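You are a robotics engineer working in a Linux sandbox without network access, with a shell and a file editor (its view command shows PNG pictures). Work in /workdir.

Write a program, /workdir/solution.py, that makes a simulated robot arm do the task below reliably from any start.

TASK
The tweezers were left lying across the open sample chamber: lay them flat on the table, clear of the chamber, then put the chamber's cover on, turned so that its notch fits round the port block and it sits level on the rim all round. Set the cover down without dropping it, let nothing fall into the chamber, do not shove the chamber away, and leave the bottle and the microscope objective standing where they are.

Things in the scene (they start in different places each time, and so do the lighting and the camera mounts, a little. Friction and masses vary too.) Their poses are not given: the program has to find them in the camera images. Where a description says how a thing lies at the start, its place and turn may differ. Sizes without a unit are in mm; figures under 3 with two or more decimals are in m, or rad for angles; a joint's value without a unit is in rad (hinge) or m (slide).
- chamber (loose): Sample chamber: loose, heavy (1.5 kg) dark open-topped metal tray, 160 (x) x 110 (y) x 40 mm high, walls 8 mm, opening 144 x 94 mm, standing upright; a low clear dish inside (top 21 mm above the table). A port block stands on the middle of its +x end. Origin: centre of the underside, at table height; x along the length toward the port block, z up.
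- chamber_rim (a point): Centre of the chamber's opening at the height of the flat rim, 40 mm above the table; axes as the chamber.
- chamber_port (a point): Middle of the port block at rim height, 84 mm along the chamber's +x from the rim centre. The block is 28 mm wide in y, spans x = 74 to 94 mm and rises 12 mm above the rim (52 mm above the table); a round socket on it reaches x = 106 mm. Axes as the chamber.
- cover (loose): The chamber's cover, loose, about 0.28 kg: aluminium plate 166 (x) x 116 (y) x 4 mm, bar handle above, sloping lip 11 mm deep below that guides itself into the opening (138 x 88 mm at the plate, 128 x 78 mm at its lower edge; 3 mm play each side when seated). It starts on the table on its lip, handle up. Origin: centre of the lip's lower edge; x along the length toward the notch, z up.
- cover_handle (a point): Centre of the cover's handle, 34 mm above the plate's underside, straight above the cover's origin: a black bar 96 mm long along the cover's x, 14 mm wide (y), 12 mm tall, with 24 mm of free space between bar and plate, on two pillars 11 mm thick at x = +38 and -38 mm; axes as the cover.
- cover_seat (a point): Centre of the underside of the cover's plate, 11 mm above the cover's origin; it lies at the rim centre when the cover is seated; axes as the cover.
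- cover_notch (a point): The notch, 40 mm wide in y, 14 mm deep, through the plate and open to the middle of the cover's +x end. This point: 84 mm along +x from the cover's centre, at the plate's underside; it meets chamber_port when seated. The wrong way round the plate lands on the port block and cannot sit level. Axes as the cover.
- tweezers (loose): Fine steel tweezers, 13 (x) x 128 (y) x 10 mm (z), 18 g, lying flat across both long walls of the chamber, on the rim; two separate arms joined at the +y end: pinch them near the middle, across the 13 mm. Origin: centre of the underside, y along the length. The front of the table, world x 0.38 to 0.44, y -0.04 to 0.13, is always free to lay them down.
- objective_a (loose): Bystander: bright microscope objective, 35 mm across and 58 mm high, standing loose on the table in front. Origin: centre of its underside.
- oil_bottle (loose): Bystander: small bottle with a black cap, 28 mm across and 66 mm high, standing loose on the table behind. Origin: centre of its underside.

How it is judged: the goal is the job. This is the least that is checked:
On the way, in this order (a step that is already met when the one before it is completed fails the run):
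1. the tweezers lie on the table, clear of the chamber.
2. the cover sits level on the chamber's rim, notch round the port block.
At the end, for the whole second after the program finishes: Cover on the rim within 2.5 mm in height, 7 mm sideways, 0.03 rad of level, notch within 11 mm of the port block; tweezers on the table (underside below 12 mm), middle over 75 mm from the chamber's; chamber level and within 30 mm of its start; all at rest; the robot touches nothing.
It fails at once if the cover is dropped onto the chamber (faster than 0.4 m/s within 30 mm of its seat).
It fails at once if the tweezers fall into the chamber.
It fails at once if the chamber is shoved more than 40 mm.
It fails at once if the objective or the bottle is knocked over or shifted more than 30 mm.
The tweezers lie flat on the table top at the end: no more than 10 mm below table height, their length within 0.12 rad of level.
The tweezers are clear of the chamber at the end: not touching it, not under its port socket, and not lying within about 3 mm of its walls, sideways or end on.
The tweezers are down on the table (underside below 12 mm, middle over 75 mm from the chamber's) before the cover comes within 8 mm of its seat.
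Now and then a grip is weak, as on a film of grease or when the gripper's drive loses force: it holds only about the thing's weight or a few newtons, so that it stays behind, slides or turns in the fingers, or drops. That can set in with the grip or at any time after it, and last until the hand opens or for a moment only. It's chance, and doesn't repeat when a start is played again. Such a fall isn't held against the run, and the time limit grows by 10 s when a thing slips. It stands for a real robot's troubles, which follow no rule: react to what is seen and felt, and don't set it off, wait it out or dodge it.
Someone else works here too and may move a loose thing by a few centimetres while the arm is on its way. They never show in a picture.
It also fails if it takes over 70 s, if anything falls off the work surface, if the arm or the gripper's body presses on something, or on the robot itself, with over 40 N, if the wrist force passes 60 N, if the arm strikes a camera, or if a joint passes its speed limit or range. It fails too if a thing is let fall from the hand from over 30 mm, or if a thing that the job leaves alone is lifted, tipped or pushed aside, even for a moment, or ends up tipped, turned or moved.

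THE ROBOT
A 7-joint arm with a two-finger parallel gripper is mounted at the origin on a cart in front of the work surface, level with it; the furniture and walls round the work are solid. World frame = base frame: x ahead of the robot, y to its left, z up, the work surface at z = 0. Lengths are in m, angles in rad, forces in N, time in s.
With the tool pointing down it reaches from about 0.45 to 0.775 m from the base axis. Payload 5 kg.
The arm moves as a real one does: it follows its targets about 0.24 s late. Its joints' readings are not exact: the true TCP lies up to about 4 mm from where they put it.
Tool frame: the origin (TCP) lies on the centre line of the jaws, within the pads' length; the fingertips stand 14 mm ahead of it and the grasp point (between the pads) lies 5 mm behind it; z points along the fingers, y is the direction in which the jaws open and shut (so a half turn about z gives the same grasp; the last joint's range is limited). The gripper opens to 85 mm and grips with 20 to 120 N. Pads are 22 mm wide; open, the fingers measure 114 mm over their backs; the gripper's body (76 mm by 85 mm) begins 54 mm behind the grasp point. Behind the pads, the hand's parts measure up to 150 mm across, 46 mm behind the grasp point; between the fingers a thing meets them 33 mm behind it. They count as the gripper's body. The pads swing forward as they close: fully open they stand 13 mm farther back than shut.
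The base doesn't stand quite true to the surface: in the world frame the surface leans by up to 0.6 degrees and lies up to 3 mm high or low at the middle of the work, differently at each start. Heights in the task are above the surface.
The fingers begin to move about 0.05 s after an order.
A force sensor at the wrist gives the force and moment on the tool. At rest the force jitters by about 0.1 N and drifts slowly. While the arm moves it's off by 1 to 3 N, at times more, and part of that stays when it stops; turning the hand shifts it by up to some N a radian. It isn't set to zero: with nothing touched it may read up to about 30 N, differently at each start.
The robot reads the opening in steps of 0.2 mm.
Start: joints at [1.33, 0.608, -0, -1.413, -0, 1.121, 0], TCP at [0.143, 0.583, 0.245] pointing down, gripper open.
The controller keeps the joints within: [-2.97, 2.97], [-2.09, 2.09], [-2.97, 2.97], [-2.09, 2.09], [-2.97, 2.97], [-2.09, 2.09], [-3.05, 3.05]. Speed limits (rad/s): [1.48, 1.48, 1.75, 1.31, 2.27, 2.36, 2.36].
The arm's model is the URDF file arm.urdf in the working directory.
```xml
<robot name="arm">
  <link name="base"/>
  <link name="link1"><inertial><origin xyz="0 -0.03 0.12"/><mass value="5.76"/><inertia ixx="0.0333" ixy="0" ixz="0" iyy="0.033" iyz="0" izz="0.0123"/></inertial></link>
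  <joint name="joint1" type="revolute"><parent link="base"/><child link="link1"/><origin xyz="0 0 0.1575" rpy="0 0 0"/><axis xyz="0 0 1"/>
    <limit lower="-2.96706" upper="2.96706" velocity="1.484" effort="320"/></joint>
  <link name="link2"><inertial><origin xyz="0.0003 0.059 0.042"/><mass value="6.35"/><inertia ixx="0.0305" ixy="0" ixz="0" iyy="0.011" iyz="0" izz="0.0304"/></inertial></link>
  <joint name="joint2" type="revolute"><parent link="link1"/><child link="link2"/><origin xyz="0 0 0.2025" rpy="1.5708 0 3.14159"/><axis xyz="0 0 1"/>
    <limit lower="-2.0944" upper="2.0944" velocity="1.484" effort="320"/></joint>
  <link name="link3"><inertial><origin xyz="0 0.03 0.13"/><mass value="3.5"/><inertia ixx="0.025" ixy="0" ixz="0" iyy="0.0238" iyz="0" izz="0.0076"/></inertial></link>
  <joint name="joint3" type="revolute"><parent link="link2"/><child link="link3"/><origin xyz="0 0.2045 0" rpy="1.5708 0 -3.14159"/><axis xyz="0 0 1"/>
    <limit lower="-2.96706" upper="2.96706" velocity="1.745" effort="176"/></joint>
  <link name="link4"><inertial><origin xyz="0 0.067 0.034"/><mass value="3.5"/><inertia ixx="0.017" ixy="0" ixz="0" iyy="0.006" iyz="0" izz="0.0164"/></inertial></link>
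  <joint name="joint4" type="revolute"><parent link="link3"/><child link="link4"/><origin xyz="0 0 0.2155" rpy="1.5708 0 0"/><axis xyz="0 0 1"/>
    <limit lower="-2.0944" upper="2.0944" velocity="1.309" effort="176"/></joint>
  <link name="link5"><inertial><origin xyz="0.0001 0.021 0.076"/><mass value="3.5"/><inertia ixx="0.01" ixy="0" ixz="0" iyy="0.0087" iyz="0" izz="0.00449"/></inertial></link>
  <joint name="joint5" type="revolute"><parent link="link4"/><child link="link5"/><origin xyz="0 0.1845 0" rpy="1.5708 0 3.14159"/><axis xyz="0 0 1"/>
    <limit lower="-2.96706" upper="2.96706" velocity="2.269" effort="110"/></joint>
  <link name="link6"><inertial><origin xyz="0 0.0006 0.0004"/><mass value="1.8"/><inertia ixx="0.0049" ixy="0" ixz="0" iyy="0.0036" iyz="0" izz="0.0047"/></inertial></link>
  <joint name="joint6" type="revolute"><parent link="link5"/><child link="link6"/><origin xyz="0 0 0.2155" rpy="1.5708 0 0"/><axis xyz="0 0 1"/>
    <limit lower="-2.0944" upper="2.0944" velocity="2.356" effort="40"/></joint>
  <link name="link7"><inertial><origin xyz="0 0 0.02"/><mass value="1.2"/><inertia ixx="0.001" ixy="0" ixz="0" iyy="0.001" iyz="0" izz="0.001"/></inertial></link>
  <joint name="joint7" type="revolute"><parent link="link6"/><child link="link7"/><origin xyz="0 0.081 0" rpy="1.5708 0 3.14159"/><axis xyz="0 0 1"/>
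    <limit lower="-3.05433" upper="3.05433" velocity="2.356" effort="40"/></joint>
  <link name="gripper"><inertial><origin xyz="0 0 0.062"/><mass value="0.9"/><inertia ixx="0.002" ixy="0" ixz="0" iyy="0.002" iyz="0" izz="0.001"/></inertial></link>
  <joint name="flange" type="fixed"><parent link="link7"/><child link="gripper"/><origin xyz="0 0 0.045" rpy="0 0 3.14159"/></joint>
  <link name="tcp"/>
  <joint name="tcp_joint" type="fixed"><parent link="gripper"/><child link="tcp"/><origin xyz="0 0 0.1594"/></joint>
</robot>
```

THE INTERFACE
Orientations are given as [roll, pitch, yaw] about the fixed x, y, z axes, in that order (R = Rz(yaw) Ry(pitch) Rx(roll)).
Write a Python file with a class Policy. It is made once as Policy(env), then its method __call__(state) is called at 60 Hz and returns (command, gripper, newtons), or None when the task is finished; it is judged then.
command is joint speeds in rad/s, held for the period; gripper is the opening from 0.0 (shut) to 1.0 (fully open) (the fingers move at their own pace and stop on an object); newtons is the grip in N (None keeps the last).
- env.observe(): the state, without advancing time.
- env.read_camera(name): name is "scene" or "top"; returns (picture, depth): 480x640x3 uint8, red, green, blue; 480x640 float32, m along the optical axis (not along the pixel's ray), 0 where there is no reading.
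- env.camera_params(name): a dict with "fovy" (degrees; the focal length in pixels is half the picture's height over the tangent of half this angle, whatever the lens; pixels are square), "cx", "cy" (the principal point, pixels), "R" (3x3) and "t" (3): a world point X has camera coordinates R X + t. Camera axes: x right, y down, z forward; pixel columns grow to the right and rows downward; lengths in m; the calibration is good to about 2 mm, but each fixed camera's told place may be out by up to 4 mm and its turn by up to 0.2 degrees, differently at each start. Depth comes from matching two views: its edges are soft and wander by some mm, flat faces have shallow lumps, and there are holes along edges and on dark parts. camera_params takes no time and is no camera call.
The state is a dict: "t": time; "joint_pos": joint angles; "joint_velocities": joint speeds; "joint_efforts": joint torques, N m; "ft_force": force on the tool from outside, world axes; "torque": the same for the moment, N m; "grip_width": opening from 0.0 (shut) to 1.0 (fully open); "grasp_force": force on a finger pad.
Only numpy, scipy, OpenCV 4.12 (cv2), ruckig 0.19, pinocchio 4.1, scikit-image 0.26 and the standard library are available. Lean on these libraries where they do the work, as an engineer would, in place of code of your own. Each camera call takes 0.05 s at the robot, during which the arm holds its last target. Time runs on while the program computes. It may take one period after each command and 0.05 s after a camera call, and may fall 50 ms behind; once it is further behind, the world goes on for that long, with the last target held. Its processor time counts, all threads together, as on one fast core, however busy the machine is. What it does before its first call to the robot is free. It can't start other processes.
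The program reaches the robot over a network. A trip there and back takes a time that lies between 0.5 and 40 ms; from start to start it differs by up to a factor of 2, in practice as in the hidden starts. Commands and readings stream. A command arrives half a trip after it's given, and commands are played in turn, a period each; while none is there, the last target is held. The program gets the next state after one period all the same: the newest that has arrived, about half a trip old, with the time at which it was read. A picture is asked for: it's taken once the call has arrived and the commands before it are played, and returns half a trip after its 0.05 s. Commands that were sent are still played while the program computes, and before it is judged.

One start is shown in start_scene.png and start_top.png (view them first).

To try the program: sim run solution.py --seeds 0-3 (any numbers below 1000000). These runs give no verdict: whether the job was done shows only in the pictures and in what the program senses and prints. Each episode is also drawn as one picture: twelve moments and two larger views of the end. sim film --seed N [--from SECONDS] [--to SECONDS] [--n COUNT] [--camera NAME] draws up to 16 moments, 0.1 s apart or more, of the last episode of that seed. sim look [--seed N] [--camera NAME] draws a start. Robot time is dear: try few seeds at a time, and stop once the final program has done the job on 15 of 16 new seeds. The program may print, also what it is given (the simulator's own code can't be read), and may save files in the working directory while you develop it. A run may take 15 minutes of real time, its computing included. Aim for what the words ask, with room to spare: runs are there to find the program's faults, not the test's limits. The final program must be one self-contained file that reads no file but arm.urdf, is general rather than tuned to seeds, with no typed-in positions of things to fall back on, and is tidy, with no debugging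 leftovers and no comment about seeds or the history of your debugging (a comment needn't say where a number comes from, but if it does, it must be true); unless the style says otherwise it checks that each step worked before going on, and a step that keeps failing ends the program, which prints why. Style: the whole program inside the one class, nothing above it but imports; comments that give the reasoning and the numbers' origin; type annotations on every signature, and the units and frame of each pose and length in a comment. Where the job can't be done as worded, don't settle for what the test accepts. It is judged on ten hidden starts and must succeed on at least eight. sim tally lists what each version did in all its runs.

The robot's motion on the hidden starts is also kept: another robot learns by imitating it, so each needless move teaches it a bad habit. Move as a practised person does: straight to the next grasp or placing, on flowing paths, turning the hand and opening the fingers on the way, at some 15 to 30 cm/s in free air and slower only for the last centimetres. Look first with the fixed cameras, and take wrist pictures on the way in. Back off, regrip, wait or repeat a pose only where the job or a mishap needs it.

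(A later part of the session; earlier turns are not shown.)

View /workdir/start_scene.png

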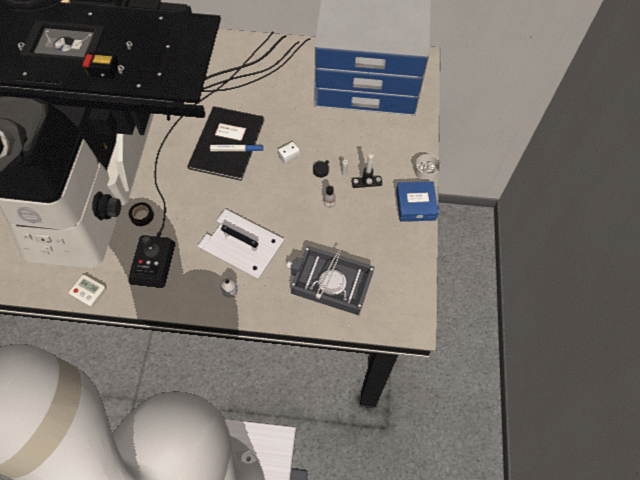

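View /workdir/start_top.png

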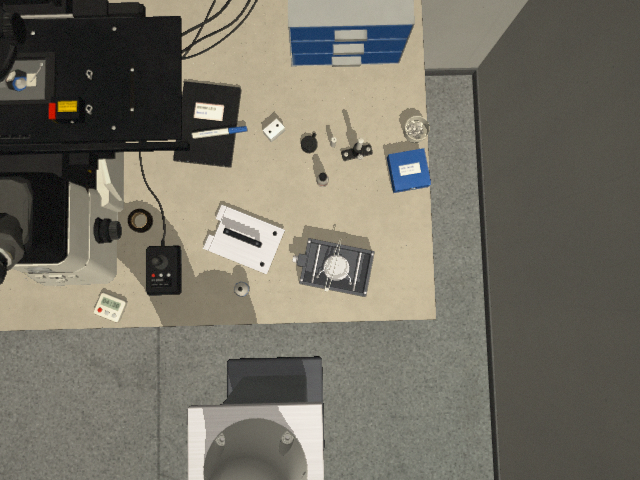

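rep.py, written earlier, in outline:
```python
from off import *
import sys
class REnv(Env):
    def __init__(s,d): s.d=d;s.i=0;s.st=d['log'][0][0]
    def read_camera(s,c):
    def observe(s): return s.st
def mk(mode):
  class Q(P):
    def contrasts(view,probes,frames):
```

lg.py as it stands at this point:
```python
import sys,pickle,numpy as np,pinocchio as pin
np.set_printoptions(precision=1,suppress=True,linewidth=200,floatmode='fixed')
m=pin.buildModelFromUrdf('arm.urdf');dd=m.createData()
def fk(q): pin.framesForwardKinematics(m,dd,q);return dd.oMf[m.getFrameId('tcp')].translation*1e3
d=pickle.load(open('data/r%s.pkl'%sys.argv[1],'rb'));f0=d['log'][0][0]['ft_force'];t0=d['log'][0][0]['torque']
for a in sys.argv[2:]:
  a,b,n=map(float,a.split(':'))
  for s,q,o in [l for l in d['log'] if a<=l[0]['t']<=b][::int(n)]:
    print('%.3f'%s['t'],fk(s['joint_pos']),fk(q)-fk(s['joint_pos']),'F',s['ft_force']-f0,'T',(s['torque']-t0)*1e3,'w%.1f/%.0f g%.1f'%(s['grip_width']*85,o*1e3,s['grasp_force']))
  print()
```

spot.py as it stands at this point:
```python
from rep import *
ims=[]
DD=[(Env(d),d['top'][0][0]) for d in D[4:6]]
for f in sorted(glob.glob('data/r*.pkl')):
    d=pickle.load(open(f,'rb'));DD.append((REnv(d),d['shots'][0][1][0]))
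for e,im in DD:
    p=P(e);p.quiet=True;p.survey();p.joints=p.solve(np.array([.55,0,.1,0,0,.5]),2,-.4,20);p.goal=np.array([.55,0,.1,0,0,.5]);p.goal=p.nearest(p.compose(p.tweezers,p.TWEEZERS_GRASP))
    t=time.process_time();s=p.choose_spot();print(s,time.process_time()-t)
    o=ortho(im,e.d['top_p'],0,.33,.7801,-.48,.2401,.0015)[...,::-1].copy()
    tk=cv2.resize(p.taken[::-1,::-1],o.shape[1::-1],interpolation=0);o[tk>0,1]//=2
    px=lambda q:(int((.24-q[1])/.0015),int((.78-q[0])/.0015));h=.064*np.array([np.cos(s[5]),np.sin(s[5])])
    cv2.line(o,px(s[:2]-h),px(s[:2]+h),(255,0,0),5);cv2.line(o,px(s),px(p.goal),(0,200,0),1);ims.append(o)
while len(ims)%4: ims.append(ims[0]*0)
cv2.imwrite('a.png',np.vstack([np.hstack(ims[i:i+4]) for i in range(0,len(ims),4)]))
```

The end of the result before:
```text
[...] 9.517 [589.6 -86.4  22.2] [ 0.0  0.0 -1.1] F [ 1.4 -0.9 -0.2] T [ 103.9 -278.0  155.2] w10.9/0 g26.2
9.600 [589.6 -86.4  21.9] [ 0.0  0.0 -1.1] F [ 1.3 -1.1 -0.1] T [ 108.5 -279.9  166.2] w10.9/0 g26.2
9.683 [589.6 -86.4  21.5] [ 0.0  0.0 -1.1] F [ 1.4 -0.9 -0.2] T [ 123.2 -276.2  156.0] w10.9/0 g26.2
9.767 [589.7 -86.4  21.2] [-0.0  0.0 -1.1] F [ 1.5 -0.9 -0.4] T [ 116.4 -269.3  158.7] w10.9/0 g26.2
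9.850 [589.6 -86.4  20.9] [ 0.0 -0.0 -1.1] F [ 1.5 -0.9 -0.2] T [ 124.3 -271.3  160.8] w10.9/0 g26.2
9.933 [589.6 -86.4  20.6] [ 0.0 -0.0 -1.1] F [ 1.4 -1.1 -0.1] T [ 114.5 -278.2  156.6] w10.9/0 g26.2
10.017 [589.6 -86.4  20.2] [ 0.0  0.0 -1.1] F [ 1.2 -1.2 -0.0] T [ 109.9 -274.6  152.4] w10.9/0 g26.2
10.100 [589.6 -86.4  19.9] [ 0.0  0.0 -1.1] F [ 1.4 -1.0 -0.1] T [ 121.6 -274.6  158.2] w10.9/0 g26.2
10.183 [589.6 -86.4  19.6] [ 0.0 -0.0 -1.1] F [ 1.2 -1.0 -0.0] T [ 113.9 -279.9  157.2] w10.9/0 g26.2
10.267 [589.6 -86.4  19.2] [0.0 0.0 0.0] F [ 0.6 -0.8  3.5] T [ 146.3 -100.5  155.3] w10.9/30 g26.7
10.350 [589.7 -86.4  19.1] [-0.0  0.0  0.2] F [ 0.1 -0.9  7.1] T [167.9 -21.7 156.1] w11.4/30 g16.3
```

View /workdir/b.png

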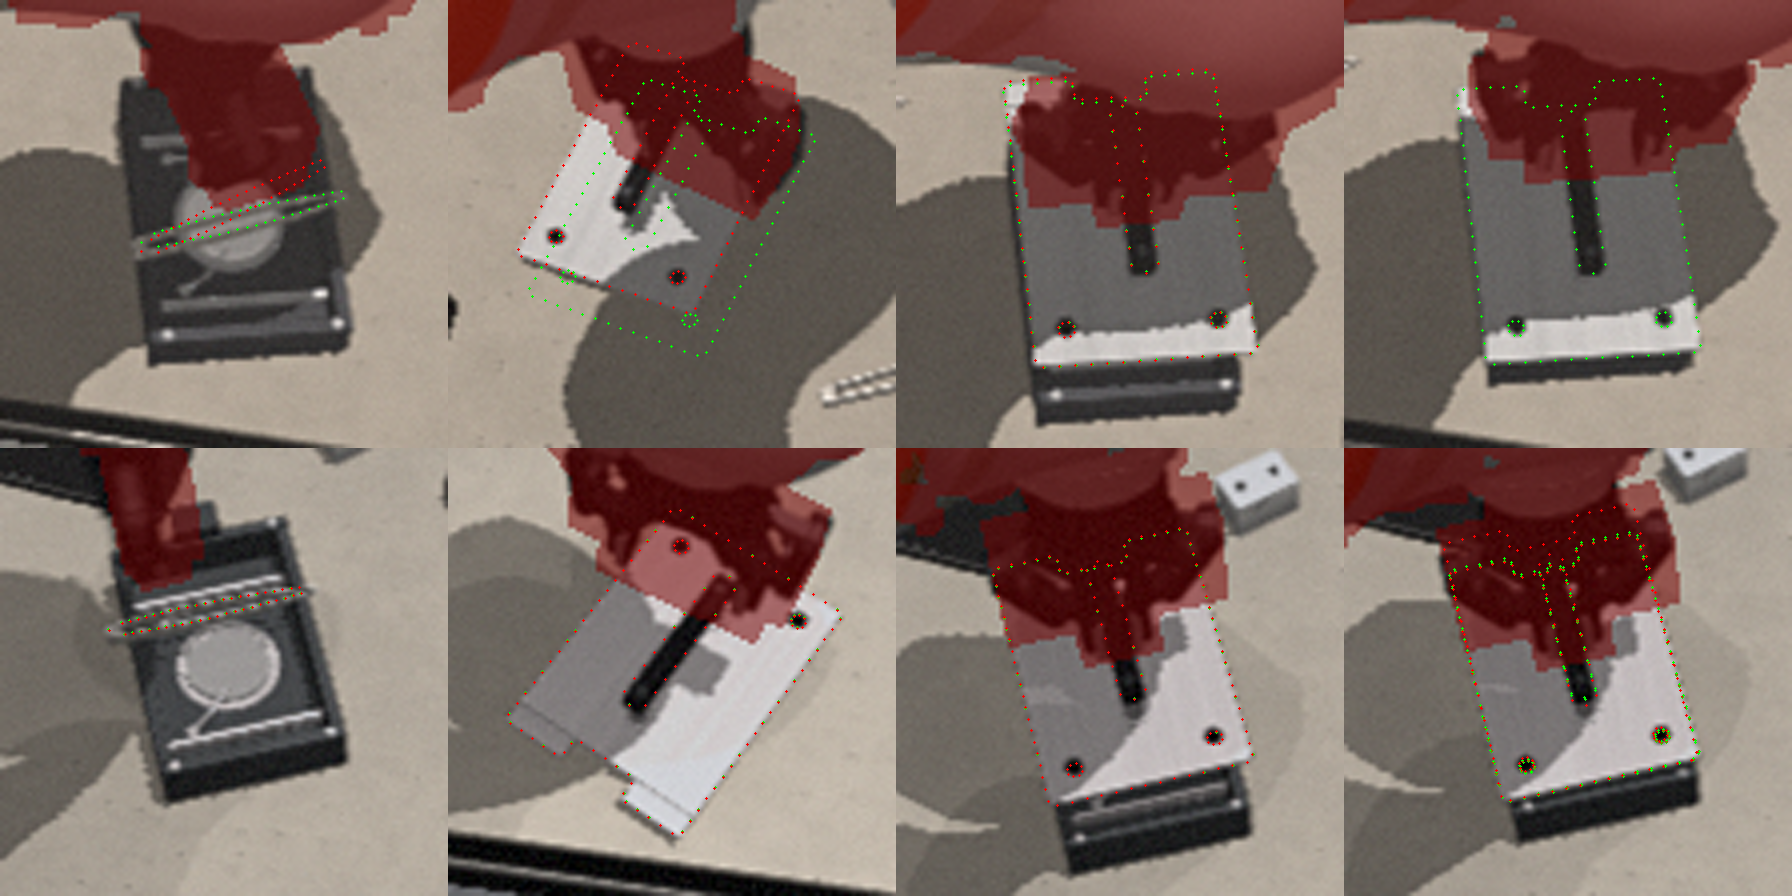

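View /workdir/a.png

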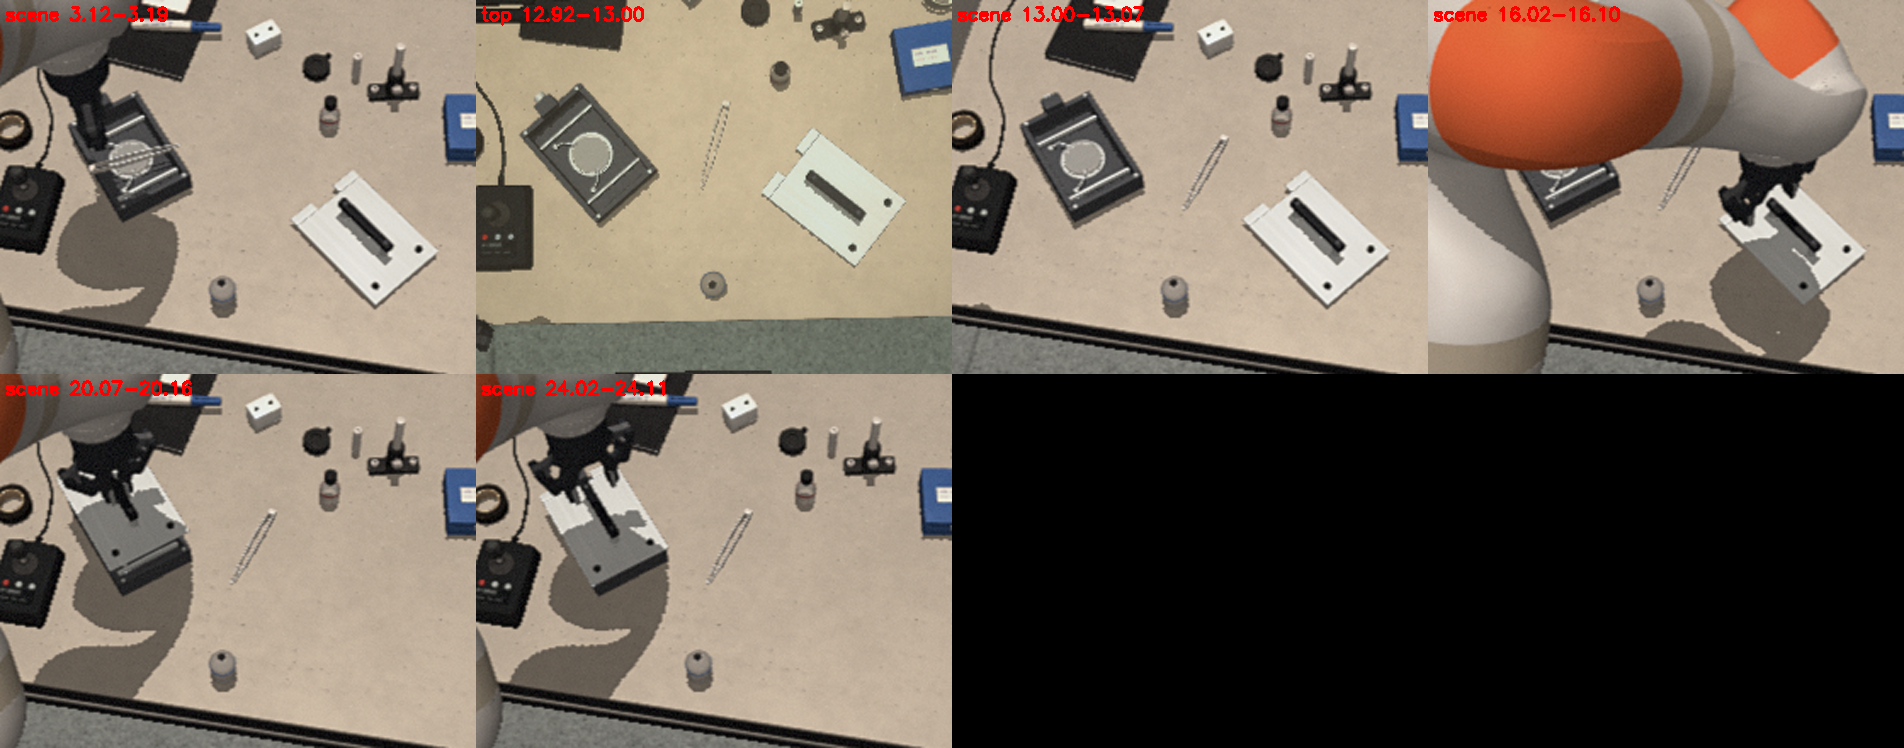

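```bash
cd /workdir; python - <<'E'
from rep import *
d=pickle.load(open('data/r1317539.pkl','rb'));print(d['plane'])
for n,m,f in d['fits']: print(n,m[:5],f[0],'%.0f %.2f %.2f'%f[1:])
E
python lg.py 1317539 13:15:6
cat > twx.py <<'E'
from rep import *
F=[pickle.load(open(f,'rb')) for f in sorted(glob.glob('data/r*.pkl'))]
F=[d for d in F if len(d['shots'])>2]
base=[]
for d in F:
    p=P(REnv(d));p.quiet=True;p.survey();sv=[p.develop(c,*d['shots'][i][1]) for i,c in enumerate(('top','scene'))];v=p.look('scene')
    if p.hand()[2]>.15: base.append((p,sv,v))
print(len(base))
def variant(K,z,inner,outer,band):
    def fl(p,view):
        if K:
            ground=cv2.morphologyEx(np.nan_to_num(view.light,nan=-2),cv2.MORPH_OPEN,np.ones((K,K),np.uint8));view=view._replace(light=view.light-ground)
        for x in(-.05,.05): view=p.hide(view,p.chamber,(x-.002,-.045,.018),(x+.002,.045,.02))
        return view
    def model(eye):
        A=[]
        for s in(-1,1):
            c=[(s*4,54),(s*5.6,15),(s*5.2,-12),(s*2.2,-58)]
            # going -y: left is +x
            A.append(p0.edge(c,z,5,0,-s*outer))
            if inner: A.append(p0.edge(c,z,inner,0,s*4.5))
        return p0.Probes(np.concatenate([*A,p0.spot((0,60,10),9,band)]))
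    return fl,model
p0=base[0][0]
for args in[(7,8,5,4.5,18),(11,8,5,4.5,18),(0,8,5,4.5,18),(11,6,10,6,12),(11,7,10,5,12),(0,7,10,5,12),(11,6,0,6,8),(15,7,10,6,12)]:
    fl,model=variant(*args);out=[];o2=[];q=[]
    for p,sv,v in base:
        for views,o in(([fl(p,v)],out),([fl(p,a) for a in sv],o2)):
            h=p.fit(views,model,p.tweezers,x=(2,1),y=(4,2),yaw=(.02,.01))
            f=max(p.fit(views,model,p.compose(p.tweezers,[a,0,0,0,0,0]),x=(15,2.5),y=(12,4),yaw=(.3,.06)).score for a in(-.033,.033))
            o.append(round(h.score-f))
            if o is out:q.append(round(h.quality*100))
    print(args,'\n  relook',sorted(out),'q',sorted(q)[:4],'\n  survey',sorted(o2))
E
python twx.py
```

```text
[ 0.0031  0.0096 -0.002 ]
2 chamb [ 0.6184 -0.0113 -0.0008  0.      0.      0.3985] 76 0.62 1.00
2 chamb [ 0.6188 -0.0112 -0.0008  0.      0.      3.5401] 59 0.53 1.00
2 chamb [ 0.6187 -0.0153 -0.0008  0.      0.      0.396 ] 76 0.62 1.00
2 chamb [ 0.6186 -0.0156 -0.0008  0.      0.      3.5314] 61 0.55 1.00
2 cover [ 0.4491 -0.2581 -0.0037  0.      0.      2.6579] 36 0.44 1.00
2 cover [ 0.4444 -0.2557 -0.0037  0.      0.      5.7963] 19 0.29 1.00
2 cover [ 0.4479 -0.2603 -0.0037  0.      0.      2.6479] 60 0.65 1.00
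2 cover [ 0.4477 -0.2602 -0.0037  0.      0.      5.7951] 37 0.44 1.00
2 tweez [ 0.6355 -0.0046  0.0392  0.      0.      0.4129] 50 0.39 0.87
2 tweez [0.6303 0.0079 0.0392 0.     0.     3.5514] 36 0.32 0.85
3 chamb [ 0.6191 -0.014  -0.0008  0.      0.      0.3979] 68 0.63 0.88
3 chamb [ 0.6191 -0.014  -0.0008  0.      0.      0.3973] 68 0.63 0.88
3 tweez [ 0.6339 -0.0021  0.0392  0.      0.      0.3954] 21 0.38 0.78
3 tweez [ 0.634  -0.0026  0.0392  0.      0.      0.3979] 21 0.38 0.78
4 cover [ 0.4486 -0.2591 -0.0037  0.      0.      2.646 ] 38 0.62 0.67
4 cover [ 0.4483 -0.2591 -0.0037  0.      0.      2.6454] 38 0.62 0.67
4 chamb [ 0.6196 -0.0137 -0.0008  0.      0.      0.3935] 18 0.68 0.21
4 chamb [ 0.6197 -0.0104 -0.0008  0.      0.      0.4273] 19 0.74 0.20
5 cover [ 0.6156 -0.0141  0.0819  0.0001  0.0002 -5.8795] 35 0.66 0.58
5 cover [ 0.6161 -0.0139  0.0819  0.0001 -0.0073 -5.8795] 35 0.66 0.58
5 chamb [ 0.6192 -0.0137 -0.0008  0.      0.      0.3992] 22 0.68 0.26
5 chamb [ 0.6193 -0.0139 -0.0008  0.      0.      0.3973] 22 0.68 0.26
6 cover [ 0.6278 -0.0097  0.0282  0.      0.      0.3973] 34 0.67 0.55
6 cover [ 0.6278 -0.0097  0.0282  0.      0.015   0.3973] 35 0.68 0.55
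6 cover [ 0.6254 -0.0104  0.0342  0.      0.      0.3973] 34 0.68 0.54
6 cover [ 0.6369 -0.0061  0.0342  0.     -0.2325  0.3973] 35 0.70 0.54
6 chamb [ 0.6218 -0.0138 -0.0008  0.      0.      0.3892] 13 0.79 0.13
6 chamb [ 0.6223 -0.0132 -0.0008  0.      0.      0.3973] 13 0.80 0.13
7 cover [ 0.6138 -0.015   0.0282  0.      0.     -5.9015] 45 0.67 0.73
13.000 [ 448.9 -259.0   50.7] [ -0.4  -0.2 -14.4] F [ 0.9 -2.2 -0.7] T [ -89.4 -232.3 -243.4] w59.9/60 g0.0
13.100 [ 448.7 -259.0   43.6] [-0.2 -0.2 -7.3] F [ 0.4 -2.3 -0.4] T [ -92.1 -234.8 -250.3] w59.9/60 g0.0
13.200 [ 448.6 -259.0   39.8] [-0.1 -0.1 -3.5] F [ 0.4 -1.9  0.3] T [ -91.9 -232.5 -255.8] w59.9/0 g0.0
13.300 [ 448.6 -259.1   37.9] [-0.0 -0.1 -1.6] F [ 0.8 -2.2 -0.2] T [ -85.0 -224.7 -250.7] w54.1/0 g0.0
13.400 [ 448.5 -259.1   37.0] [-0.0 -0.1 -0.7] F [ 0.3 -2.1 -0.0] T [ -83.1 -228.6 -246.2] w39.4/0 g0.0
13.500 [ 448.5 -259.1   36.6] [-0.0 -0.0 -0.3] F [ 0.3 -2.0  0.0] T [ -90.5 -228.0 -242.8] w24.3/0 g0.0
13.600 [ 448.5 -259.2   36.5] [-0.0  0.0 -0.2] F [-1.2 -1.7  7.5] T [  39.8   54.1 -203.9] w13.3/0 g28.1
13.700 [ 448.5 -259.2   36.5] [-0.0  0.0  0.1] F [-1.7 -1.3  9.0] T [ 128.2  144.5 -198.0] w13.3/0 g28.2
13.800 [ 448.5 -259.2   36.5] [-0.0  0.0  4.4] F [-1.8 -1.1  9.3] T [ 120.0  186.1 -197.2] w13.3/0 g28.3
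13.900 [ 448.5 -259.1   36.9] [ 0.0 -0.0 16.8] F [ 0.3 -2.0 -4.2] T [ -72.8 -231.2 -237.6] w13.3/0 g26.7
14.000 [ 448.4 -259.0   39.9] [ 0.1 -0.1 33.6] F [ 0.1 -2.1 -2.9] T [-145.2 -196.7 -266.0] w13.3/0 g25.8
14.100 [ 448.4 -259.0   48.2] [ 0.1 -0.2 46.7] F [ 0.0 -1.9 -5.5] T [ -78.1 -217.2 -239.3] w13.3/0 g25.7
14.200 [ 448.8 -258.8   62.1] [-0.2 -0.3 49.8] F [ 0.3 -1.9 -4.2] T [ -82.8 -223.0 -248.0] w13.3/0 g25.7
14.300 [ 449.1 -258.8   79.3] [ 0.7  1.5 41.0] F [ 0.9 -2.3 -3.3] T [ -86.0 -232.8 -246.0] w13.3/0 g25.7
14.400 [ 449.4 -258.7   95.7] [ 4.7  7.5 26.3] F [ 0.5 -2.0 -2.4] T [-109.1 -210.6 -235.8] w13.3/0 g25.8
14.500 [ 450.2 -257.5  107.9] [11.5 17.3 14.1] F [-0.1 -2.7 -1.9] T [-126.2 -182.7 -236.9] w13.3/0 g25.8
14.600 [ 452.8 -253.5  115.0] [18.9 27.8  7.0] F [-0.2 -3.2 -2.7] T [-164.7 -173.0 -240.1] w13.3/0 g25.8
14.700 [ 458.0 -245.9  118.6] [24.3 35.5  3.4] F [-0.1 -2.7 -2.7] T [-164.3 -175.8 -256.7] w13.3/0 g25.8
14.800 [ 465.5 -235.0  120.4] [27.2 39.9  1.6] F [ 0.0 -2.8 -2.6] T [-159.4 -201.2 -262.0] w13.3/0 g25.8
14.900 [ 474.7 -222.0  121.2] [28.6 42.1  0.8] F [-0.2 -2.6 -3.0] T [-161.1 -220.2 -284.8] w13.3/0 g25.8
15.000 [ 484.6 -207.8  121.6] [29.3 43.2  0.4] F [ 0.7 -2.3 -3.1] T [-169.4 -217.3 -286.9] w13.3/0 g25.8

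12
(7, 8, 5, 4.5, 18) 
  relook [-7, 1, 14, 14, 14, 14, 15, 15, 17, 19, 19, 26] q [17, 20, 33, 34] 
  survey [33, 34, 34, 36, 38, 38, 39, 40, 41, 43, 48, 55]
(11, 8, 5, 4.5, 18) 
  relook [-5, 2, 12, 14, 14, 15, 15, 16, 17, 19, 20, 26] q [19, 21, 34, 34] 
  survey [32, 33, 34, 34, 37, 37, 38, 40, 41, 43, 49, 56]
(0, 8, 5, 4.5, 18) 
  relook [-6, 3, 12, 13, 14, 16, 17, 17, 18, 21, 21, 30] q [16, 22, 33, 34] 
  survey [25, 33, 35, 39, 41, 42, 43, 46, 47, 49, 56, 57]
(11, 6, 10, 6, 12) 
  relook [-3, 1, 9, 10, 10, 11, 11, 13, 14, 14, 16, 20] q [19, 20, 33, 34] 
  survey [23, 23, 24, 24, 25, 26, 29, 29, 29, 30, 34, 39]
(11, 7, 10, 5, 12) 
  relook [-3, 3, 10, 10, 11, 11, 11, 13, 13, 14, 15, 20] q [20, 22, 34, 35] 
  survey [25, 26, 26, 27, 28, 28, 29, 29, 30, 31, 35, 39]
(0, 7, 10, 5, 12) 
  relook [-2, 5, 8, 10, 11, 12, 12, 13, 15, 16, 17, 21] q [19, 24, 33, 34] 
  survey [18, 23, 24, 27, 29, 30, 32, 33, 34, 37, 42, 44]
(11, 6, 0, 6, 8) 
  relook [-2, 1, 5, 5, 5, 6, 9, 9, 10, 10, 10, 13] q [24, 25, 34, 34] 
  survey [13, 14, 14, 16, 17, 17, 18, 18, 18, 23, 24, 24]
(15, 7, 10, 6, 12) 
  relook [-4, 0, 9, 9, 9, 10, 11, 12, 12, 14, 15, 16] q [18, 20, 30, 34] 
  survey [20, 21, 23, 24, 25, 26, 26, 28, 29, 32, 36, 37]
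```

```bash
cd /workdir; python - <<'E'
from rep import *
d=pickle.load(open('data/r1317539.pkl','rb'))
ims=[cv2.resize(d['shots'][k][1][0][160:280,215:315,::-1],None,fx=4.5,fy=4.5,interpolation=cv2.INTER_CUBIC) for k in(1,4,5,6)]
cv2.imwrite('a.png',np.hstack(ims))
p=P(REnv(d));p.quiet=True;p.survey()
for k in range(5): v=p.look('scene')
p.quiet=False
c=p.fit([v],p.cover_model,p.chamber+p.SEATED,x=(10,2),y=(10,2),yaw=(.1,.02));p.fit([p.hide_cover(v,c.pose)],p.chamber_model,p.chamber,x=(10,2),y=(10,2),yaw=(.02,.02))
E
python lg.py 1317539 13.85:14.15:1 17.8:20.3:8
```

View /workdir/a.png

View /workdir/pics/film_33_15.png

```text
    cover_model 1 [ 0.6139 -0.015   0.0282  0.      0.      0.3835] 45.6 0.68 0.73 7ms
    chamber_model 1 [ 0.6223 -0.0132 -0.0008  0.      0.      0.3985] 11.1 0.77 0.11 5ms
13.850 [ 448.5 -259.2   36.6] [0.0 0.0 9.6] F [-0.7 -1.8  2.9] T [   8.3   -9.1 -207.2] w13.3/0 g27.6
13.867 [ 448.5 -259.2   36.6] [ 0.0 -0.0 11.8] F [ 0.1 -2.1 -1.2] T [ -60.0 -215.6 -209.9] w13.3/0 g27.0
13.883 [ 448.5 -259.2   36.7] [ 0.0 -0.0 14.2] F [ 0.4 -1.9 -3.8] T [ -59.8 -233.0 -254.9] w13.3/0 g26.7
13.900 [ 448.5 -259.1   36.9] [ 0.0 -0.0 16.8] F [ 0.3 -2.0 -4.2] T [ -72.8 -231.2 -237.6] w13.3/0 g26.7
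13.917 [ 448.5 -259.1   37.1] [ 0.1 -0.1 19.5] F [ 0.0 -1.7 -4.1] T [ -72.3 -230.7 -243.2] w13.3/0 g26.7
13.933 [ 448.4 -259.1   37.4] [ 0.1 -0.1 22.3] F [ 0.4 -1.7 -4.1] T [ -75.4 -227.5 -244.5] w13.3/0 g26.7
13.950 [ 448.4 -259.1   37.8] [ 0.1 -0.1 25.2] F [ 0.2 -1.8 -4.5] T [ -86.3 -219.9 -242.0] w13.3/0 g26.7
13.967 [ 448.4 -259.1   38.4] [ 0.1 -0.1 28.0] F [ 0.1 -1.8 -4.8] T [ -84.8 -225.8 -249.5] w13.3/0 g26.7
13.983 [ 448.4 -259.0   39.1] [ 0.2 -0.1 30.9] F [ 0.4 -1.4 -3.5] T [  10.0 -270.7 -221.3] w13.3/0 g26.7
14.000 [ 448.4 -259.0   39.9] [ 0.1 -0.1 33.6] F [ 0.1 -2.1 -2.9] T [-145.2 -196.7 -266.0] w13.3/0 g25.8
14.017 [ 448.4 -259.0   40.9] [ 0.1 -0.1 36.2] F [ 0.3 -1.9 -3.1] T [-160.7 -182.7 -233.9] w13.3/0 g24.0
14.033 [ 448.4 -259.1   42.1] [ 0.1 -0.1 38.7] F [ 0.9 -1.5 -5.4] T [ -16.2 -321.8 -248.7] w13.3/0 g25.7
14.050 [ 448.4 -259.0   43.3] [ 0.1 -0.2 41.1] F [ 0.0 -2.0 -4.7] T [-113.6 -203.0 -240.4] w13.3/0 g25.7
14.067 [ 448.4 -259.0   44.8] [ 0.1 -0.2 43.2] F [ 0.6 -1.7 -4.7] T [ -94.9 -216.6 -249.4] w13.3/0 g25.7
14.083 [ 448.4 -259.0   46.4] [ 0.1 -0.2 45.1] F [ 0.2 -1.8 -4.6] T [ -85.5 -221.9 -237.9] w13.3/0 g25.7
14.100 [ 448.4 -259.0   48.2] [ 0.1 -0.2 46.7] F [ 0.0 -1.9 -5.5] T [ -78.1 -217.2 -239.3] w13.3/0 g25.7
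14.117 [ 448.5 -259.0   50.2] [ 0.0 -0.2 48.0] F [ 0.4 -1.9 -5.1] T [ -86.5 -225.2 -246.3] w13.3/0 g25.7
14.133 [ 448.5 -258.9   52.3] [-0.0 -0.3 49.1] F [ 0.6 -1.6 -5.2] T [ -88.0 -216.7 -243.8] w13.3/0 g25.7
14.150 [ 448.6 -258.9   54.6] [-0.1 -0.3 49.7] F [ 0.6 -1.6 -4.8] T [ -82.9 -229.6 -250.5] w13.3/0 g25.7

17.800 [620.4 -13.2  82.4] [0.2 0.0 5.3] F [-4.6 -2.6 -4.1] T [-565.9  714.2 -136.4] w13.3/0 g25.7
17.933 [620.4 -13.1  84.8] [-3.8 -1.6  3.0] F [-1.7 -1.4 -3.0] T [-251.3  -67.1 -160.4] w13.3/0 g25.8
18.067 [619.5 -13.5  86.5] [-6.0 -2.5  1.3] F [-1.6 -1.1 -2.9] T [-264.9  -15.7 -168.9] w13.3/0 g25.8
18.200 [616.6 -14.7  87.2] [-3.2 -1.4 -0.1] F [-2.1 -1.6 -3.3] T [-285.4   34.9 -165.1] w13.3/0 g25.8
18.333 [614.7 -15.5  87.4] [-1.2 -0.6 -1.9] F [-1.9 -1.7 -3.3] T [-280.7   29.9 -161.1] w13.3/0 g25.8
18.467 [613.9 -15.8  86.7] [-0.4 -0.2 -2.7] F [-1.7 -1.5 -3.1] T [-279.9   22.8 -156.5] w13.3/0 g25.8
18.600 [613.5 -16.0  85.4] [-0.1 -0.1 -3.1] F [-2.0 -1.4 -3.2] T [-274.8   19.2 -162.2] w13.3/0 g25.8
18.733 [613.4 -16.0  84.0] [ 0.0 -0.1 -3.2] F [-1.8 -1.5 -3.1] T [-270.9    6.8 -158.0] w13.3/0 g25.8
18.867 [613.4 -16.0  82.4] [ 0.1 -0.0 -3.0] F [-2.0 -1.5 -3.0] T [-277.0   16.0 -163.9] w13.3/0 g25.8
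19.000 [613.4 -16.0  80.9] [ 0.1 -0.0 -1.9] F [-2.0 -1.7 -3.3] T [-277.5   18.6 -163.1] w13.3/0 g25.8
19.133 [613.3 -16.0  79.8] [ 0.1 -0.0 -1.3] F [-2.1 -1.4 -3.3] T [-268.7    8.4 -166.6] w13.3/0 g25.8
19.267 [613.3 -16.0  79.1] [ 0.1 -0.0 -1.1] F [-2.0 -1.5 -3.3] T [-278.5   12.1 -172.2] w13.3/0 g25.8
19.400 [613.4 -16.0  78.5] [ 0.1 -0.1 -1.1] F [-1.9 -1.3 -3.0] T [-277.1   11.5 -169.8] w13.3/0 g25.8
19.533 [613.4 -16.0  77.9] [ 0.1 -0.0 -1.0] F [-1.8 -1.2 -3.2] T [-283.7   20.6 -163.2] w13.3/0 g25.8
19.667 [613.4 -16.0  77.3] [ 0.1 -0.0 -1.0] F [-1.9 -1.4 -2.9] T [-283.9   10.7 -165.1] w13.3/0 g25.8
19.800 [613.4 -16.0  76.8] [ 0.1 -0.0 -1.0] F [-2.0 -1.3 -3.0] T [-282.6    9.5 -169.9] w13.3/0 g25.8
19.933 [613.3 -16.0  76.3] [ 0.1 -0.0 -1.0] F [-1.8 -1.3 -3.2] T [-277.4    8.6 -172.6] w13.3/0 g25.8
20.067 [613.4 -16.0  75.7] [ 0.1 -0.0 -1.0] F [-1.9 -1.3 -3.4] T [-275.9   12.6 -167.5] w13.3/0 g25.8
20.200 [613.3 -16.0  75.2] [ 0.1 -0.0 -1.0] F [-2.0 -1.3 -3.3] T [-285.5   11.1 -164.1] w13.3/0 g25.8
```

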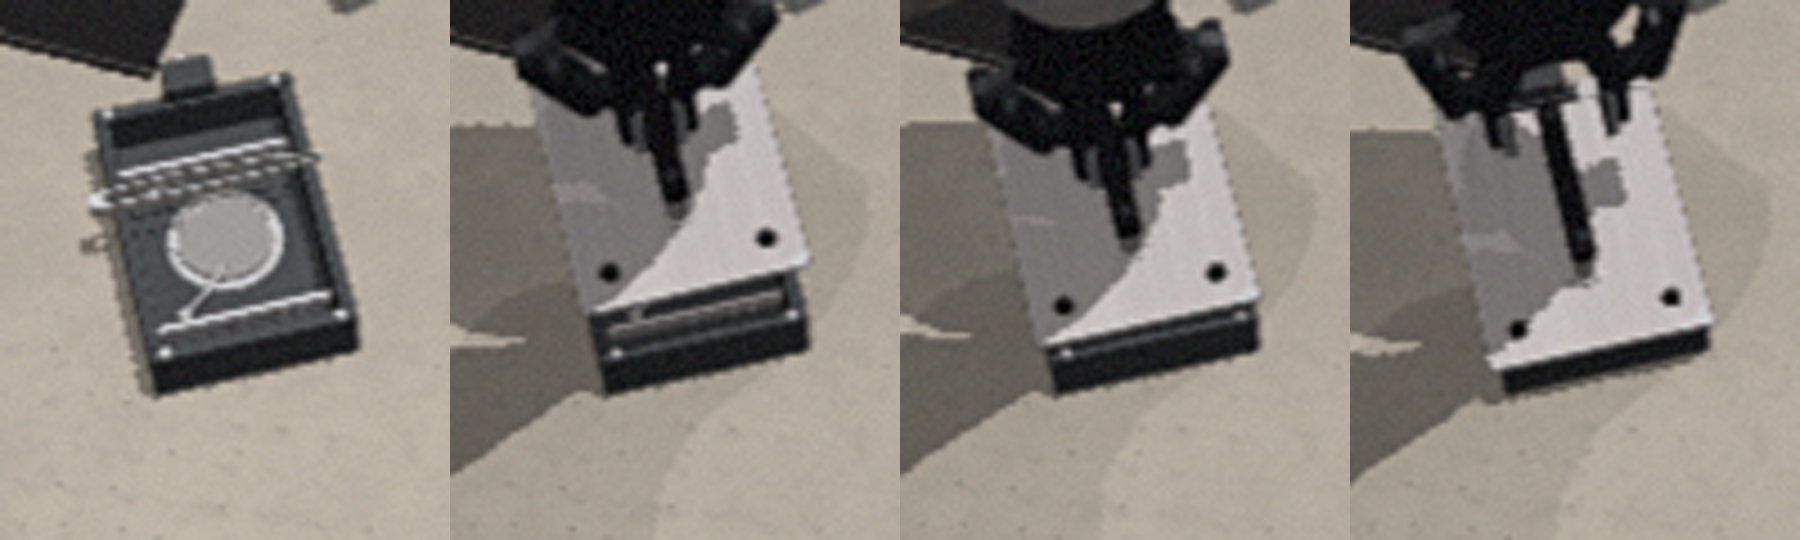

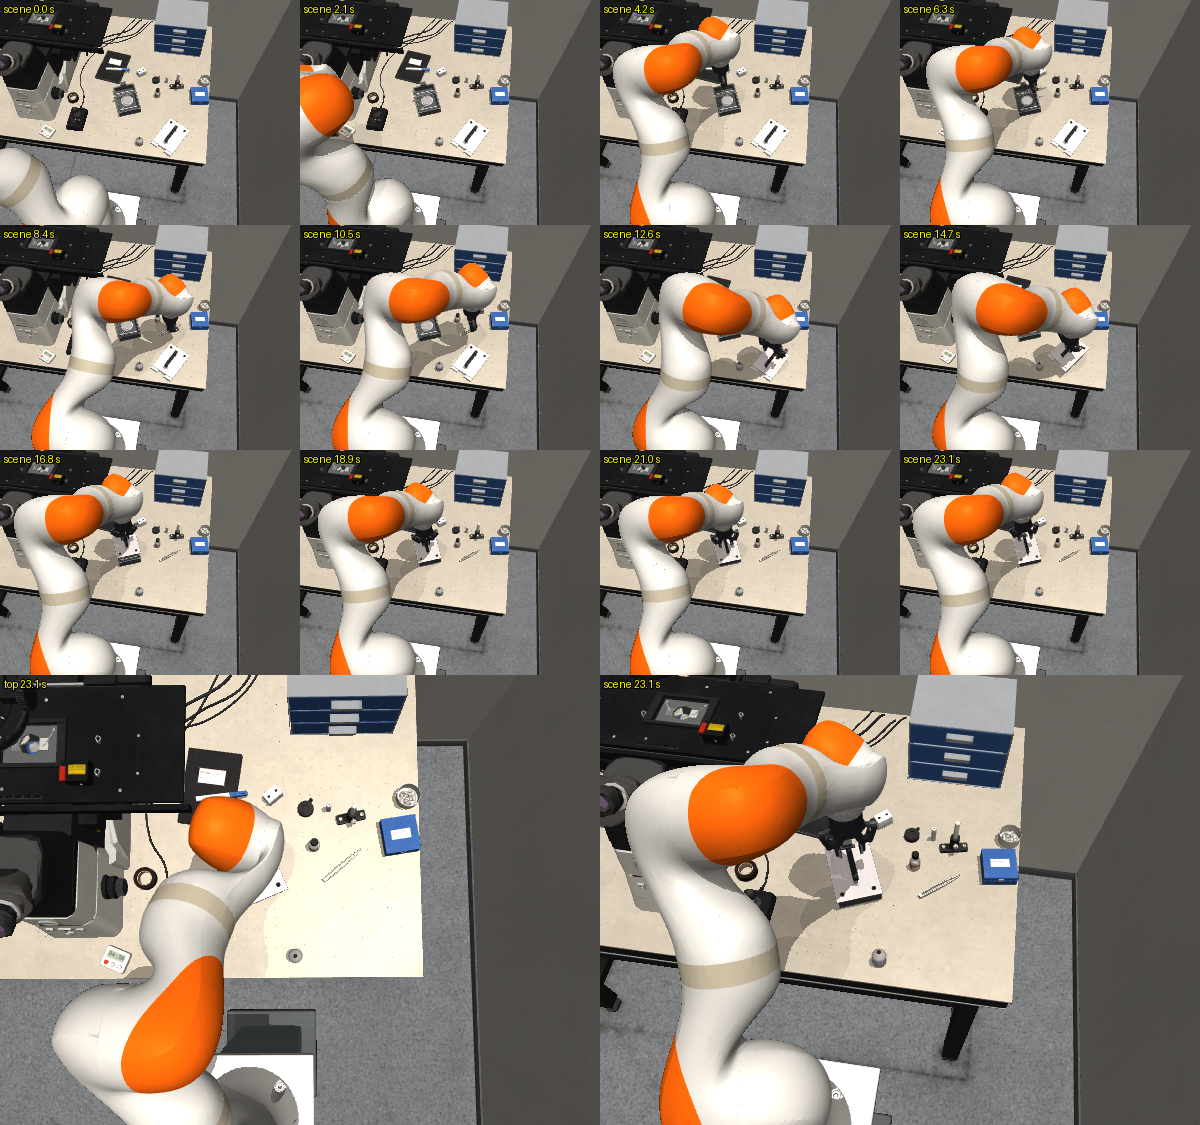

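```bash
cd /workdir; cat > bias.py <<'E'
from rep import *
np.set_printoptions(precision=1)
for f in sorted(glob.glob('data/r*.pkl')):
    d=pickle.load(open(f,'rb'));sh=d['shots']
    p=P(REnv(d));p.quiet=True;p.survey()
    ks=[n for n,m,ft in d['fits'] if m=='cover_model' and ft[0][2]>.07]
    if not ks: continue
    k=ks[0];pose=[ft[0] for n,m,ft in d['fits'] if n==k][0]
    sv=p.develop('scene',*sh[1][1]);p.env.i=k-1;v=p.look('scene')
    def part(model,sl):
        def m(e): a=model(e);return p.Probes(a.pairs[sl],0)
        return m
    def two(v,model,a,b,pose):
        A,B=[p.fit([v],part(model,s),pose,x=(3,1),y=(3,1)).pose[:2] for s in(a,b)];return (A-B)*1e3
    out=[f[6:13],'cov',two(v,p.cover_model,np.s_[:75],np.s_[97:],pose),'ch',two(sv,p.chamber_model,np.s_[69:],np.s_[:16],p.chamber)]
    Z=lambda dep:np.where(dep>0,p.eyes['scene'][2]+dep*p.rays['scene'][...,2],np.nan)
    z0,z1=Z(sh[1][1][1]),Z(sh[k-1][1][1])
    tb=(abs(z0)<.015)&(abs(z1)<.015);tb[:150]=0;tb[320:]=0
    bl=lambda z:cv2.blur(np.nan_to_num(z*tb),(11,11))[cv2.erode(tb.astype('u1'),np.ones((13,13)))>0]
    out+=['lump corr %.2f sd %.1f'%(np.corrcoef(bl(z0),bl(z1))[0,1],bl(z0-z1).std()*1e3)]
    g=np.array([[x,y,.015,1] for x in np.arange(-.065,.06,.004) for y in np.r_[-.044:-.02:.004,.022:.045:.004]])@p.placement(pose).homogeneous.T
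    u=g@v.projection.T;u=np.rint(u[:,:2]/u[:,2:]).astype(int);ok=np.isfinite(v.light[u[:,1],u[:,0]])
    Pw=p.eyes['scene']+sh[k-1][1][1][...,None]*p.rays['scene'];m=tb&(abs(Pw[...,0]-pose[0])<.25)&(abs(Pw[...,1]-pose[1])<.25)
    off=np.median((z1-p.table(Pw))[m])
    out+=['dz %.1f'%(1e3*(np.nanmedian((z1[u[:,1],u[:,0]]-g[:,2])[ok])-off))]
    print(*out)
E
python bias.py
```

```text
1306804 cov [ 1.  -0.1] ch [ 1.  -0.5] lump corr 0.32 sd 2.4 dz 0.4
1309566 cov [-1.8  1. ] ch [1.1 0.8] lump corr 0.76 sd 1.4 dz -1.6
1317539 cov [-1.6 -0.7] ch [0.5 0.8] lump corr 0.56 sd 1.7 dz -4.4
1323635 cov [0.4 1.6] ch [-0.2 -0.7] lump corr 0.57 sd 1.1 dz -2.9
1325815 cov [-0.5 -1. ] ch [0.1 0.4] lump corr 0.64 sd 2.5 dz -2.5
1329176 cov [-0.1  0.3] ch [-0.  -2.2] lump corr 0.68 sd 2.0 dz 0.2
1329235 cov [ 0.5 -1.3] ch [-5.3 -1.7] lump corr 0.75 sd 1.7 dz -0.1
1335242 cov [-1.2 -0. ] ch [-0.3 -0.3] lump corr 0.59 sd 1.9 dz -1.5
1339196 cov [ 0.  -0.5] ch [-2.6  2. ] lump corr 0.71 sd 1.8 dz -1.3
1342693 cov [-0.9 -1.3] ch [0.5 0.4] lump corr 0.49 sd 1.7 dz -2.4
1344301 cov [-0.3  0.8] ch [0.7 1.2] lump corr 0.72 sd 1.7 dz -4.4
1346506 cov [0.6 1.1] ch [ 0.6 -0.2] lump corr 0.60 sd 1.3 dz -1.7
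1347080 cov [-2.2  0.4] ch [0.8 0.4] lump corr 0.71 sd 1.7 dz -1.8
1347500 cov [-0.1  1.2] ch [1.1 0.5] lump corr 0.72 sd 2.0 dz 0.4
1349274 cov [-1.1 -0.7] ch [0.3 0.9] lump corr 0.84 sd 1.8 dz -0.8
1352439 cov [ 0.7 -0.7] ch [1.1 0. ] lump corr 0.83 sd 1.9 dz 1.5
1355714 cov [-0.8  0.4] ch [0.4 0. ] lump corr 0.96 sd 1.5 dz -3.3
1360792 cov [-0.1 -0.7] ch [-0.1  2.3] lump corr 0.69 sd 1.6 dz -0.0
1361125 cov [-2.   0.2] ch [0.4 1.1] lump corr 0.63 sd 2.2 dz 1.0
```

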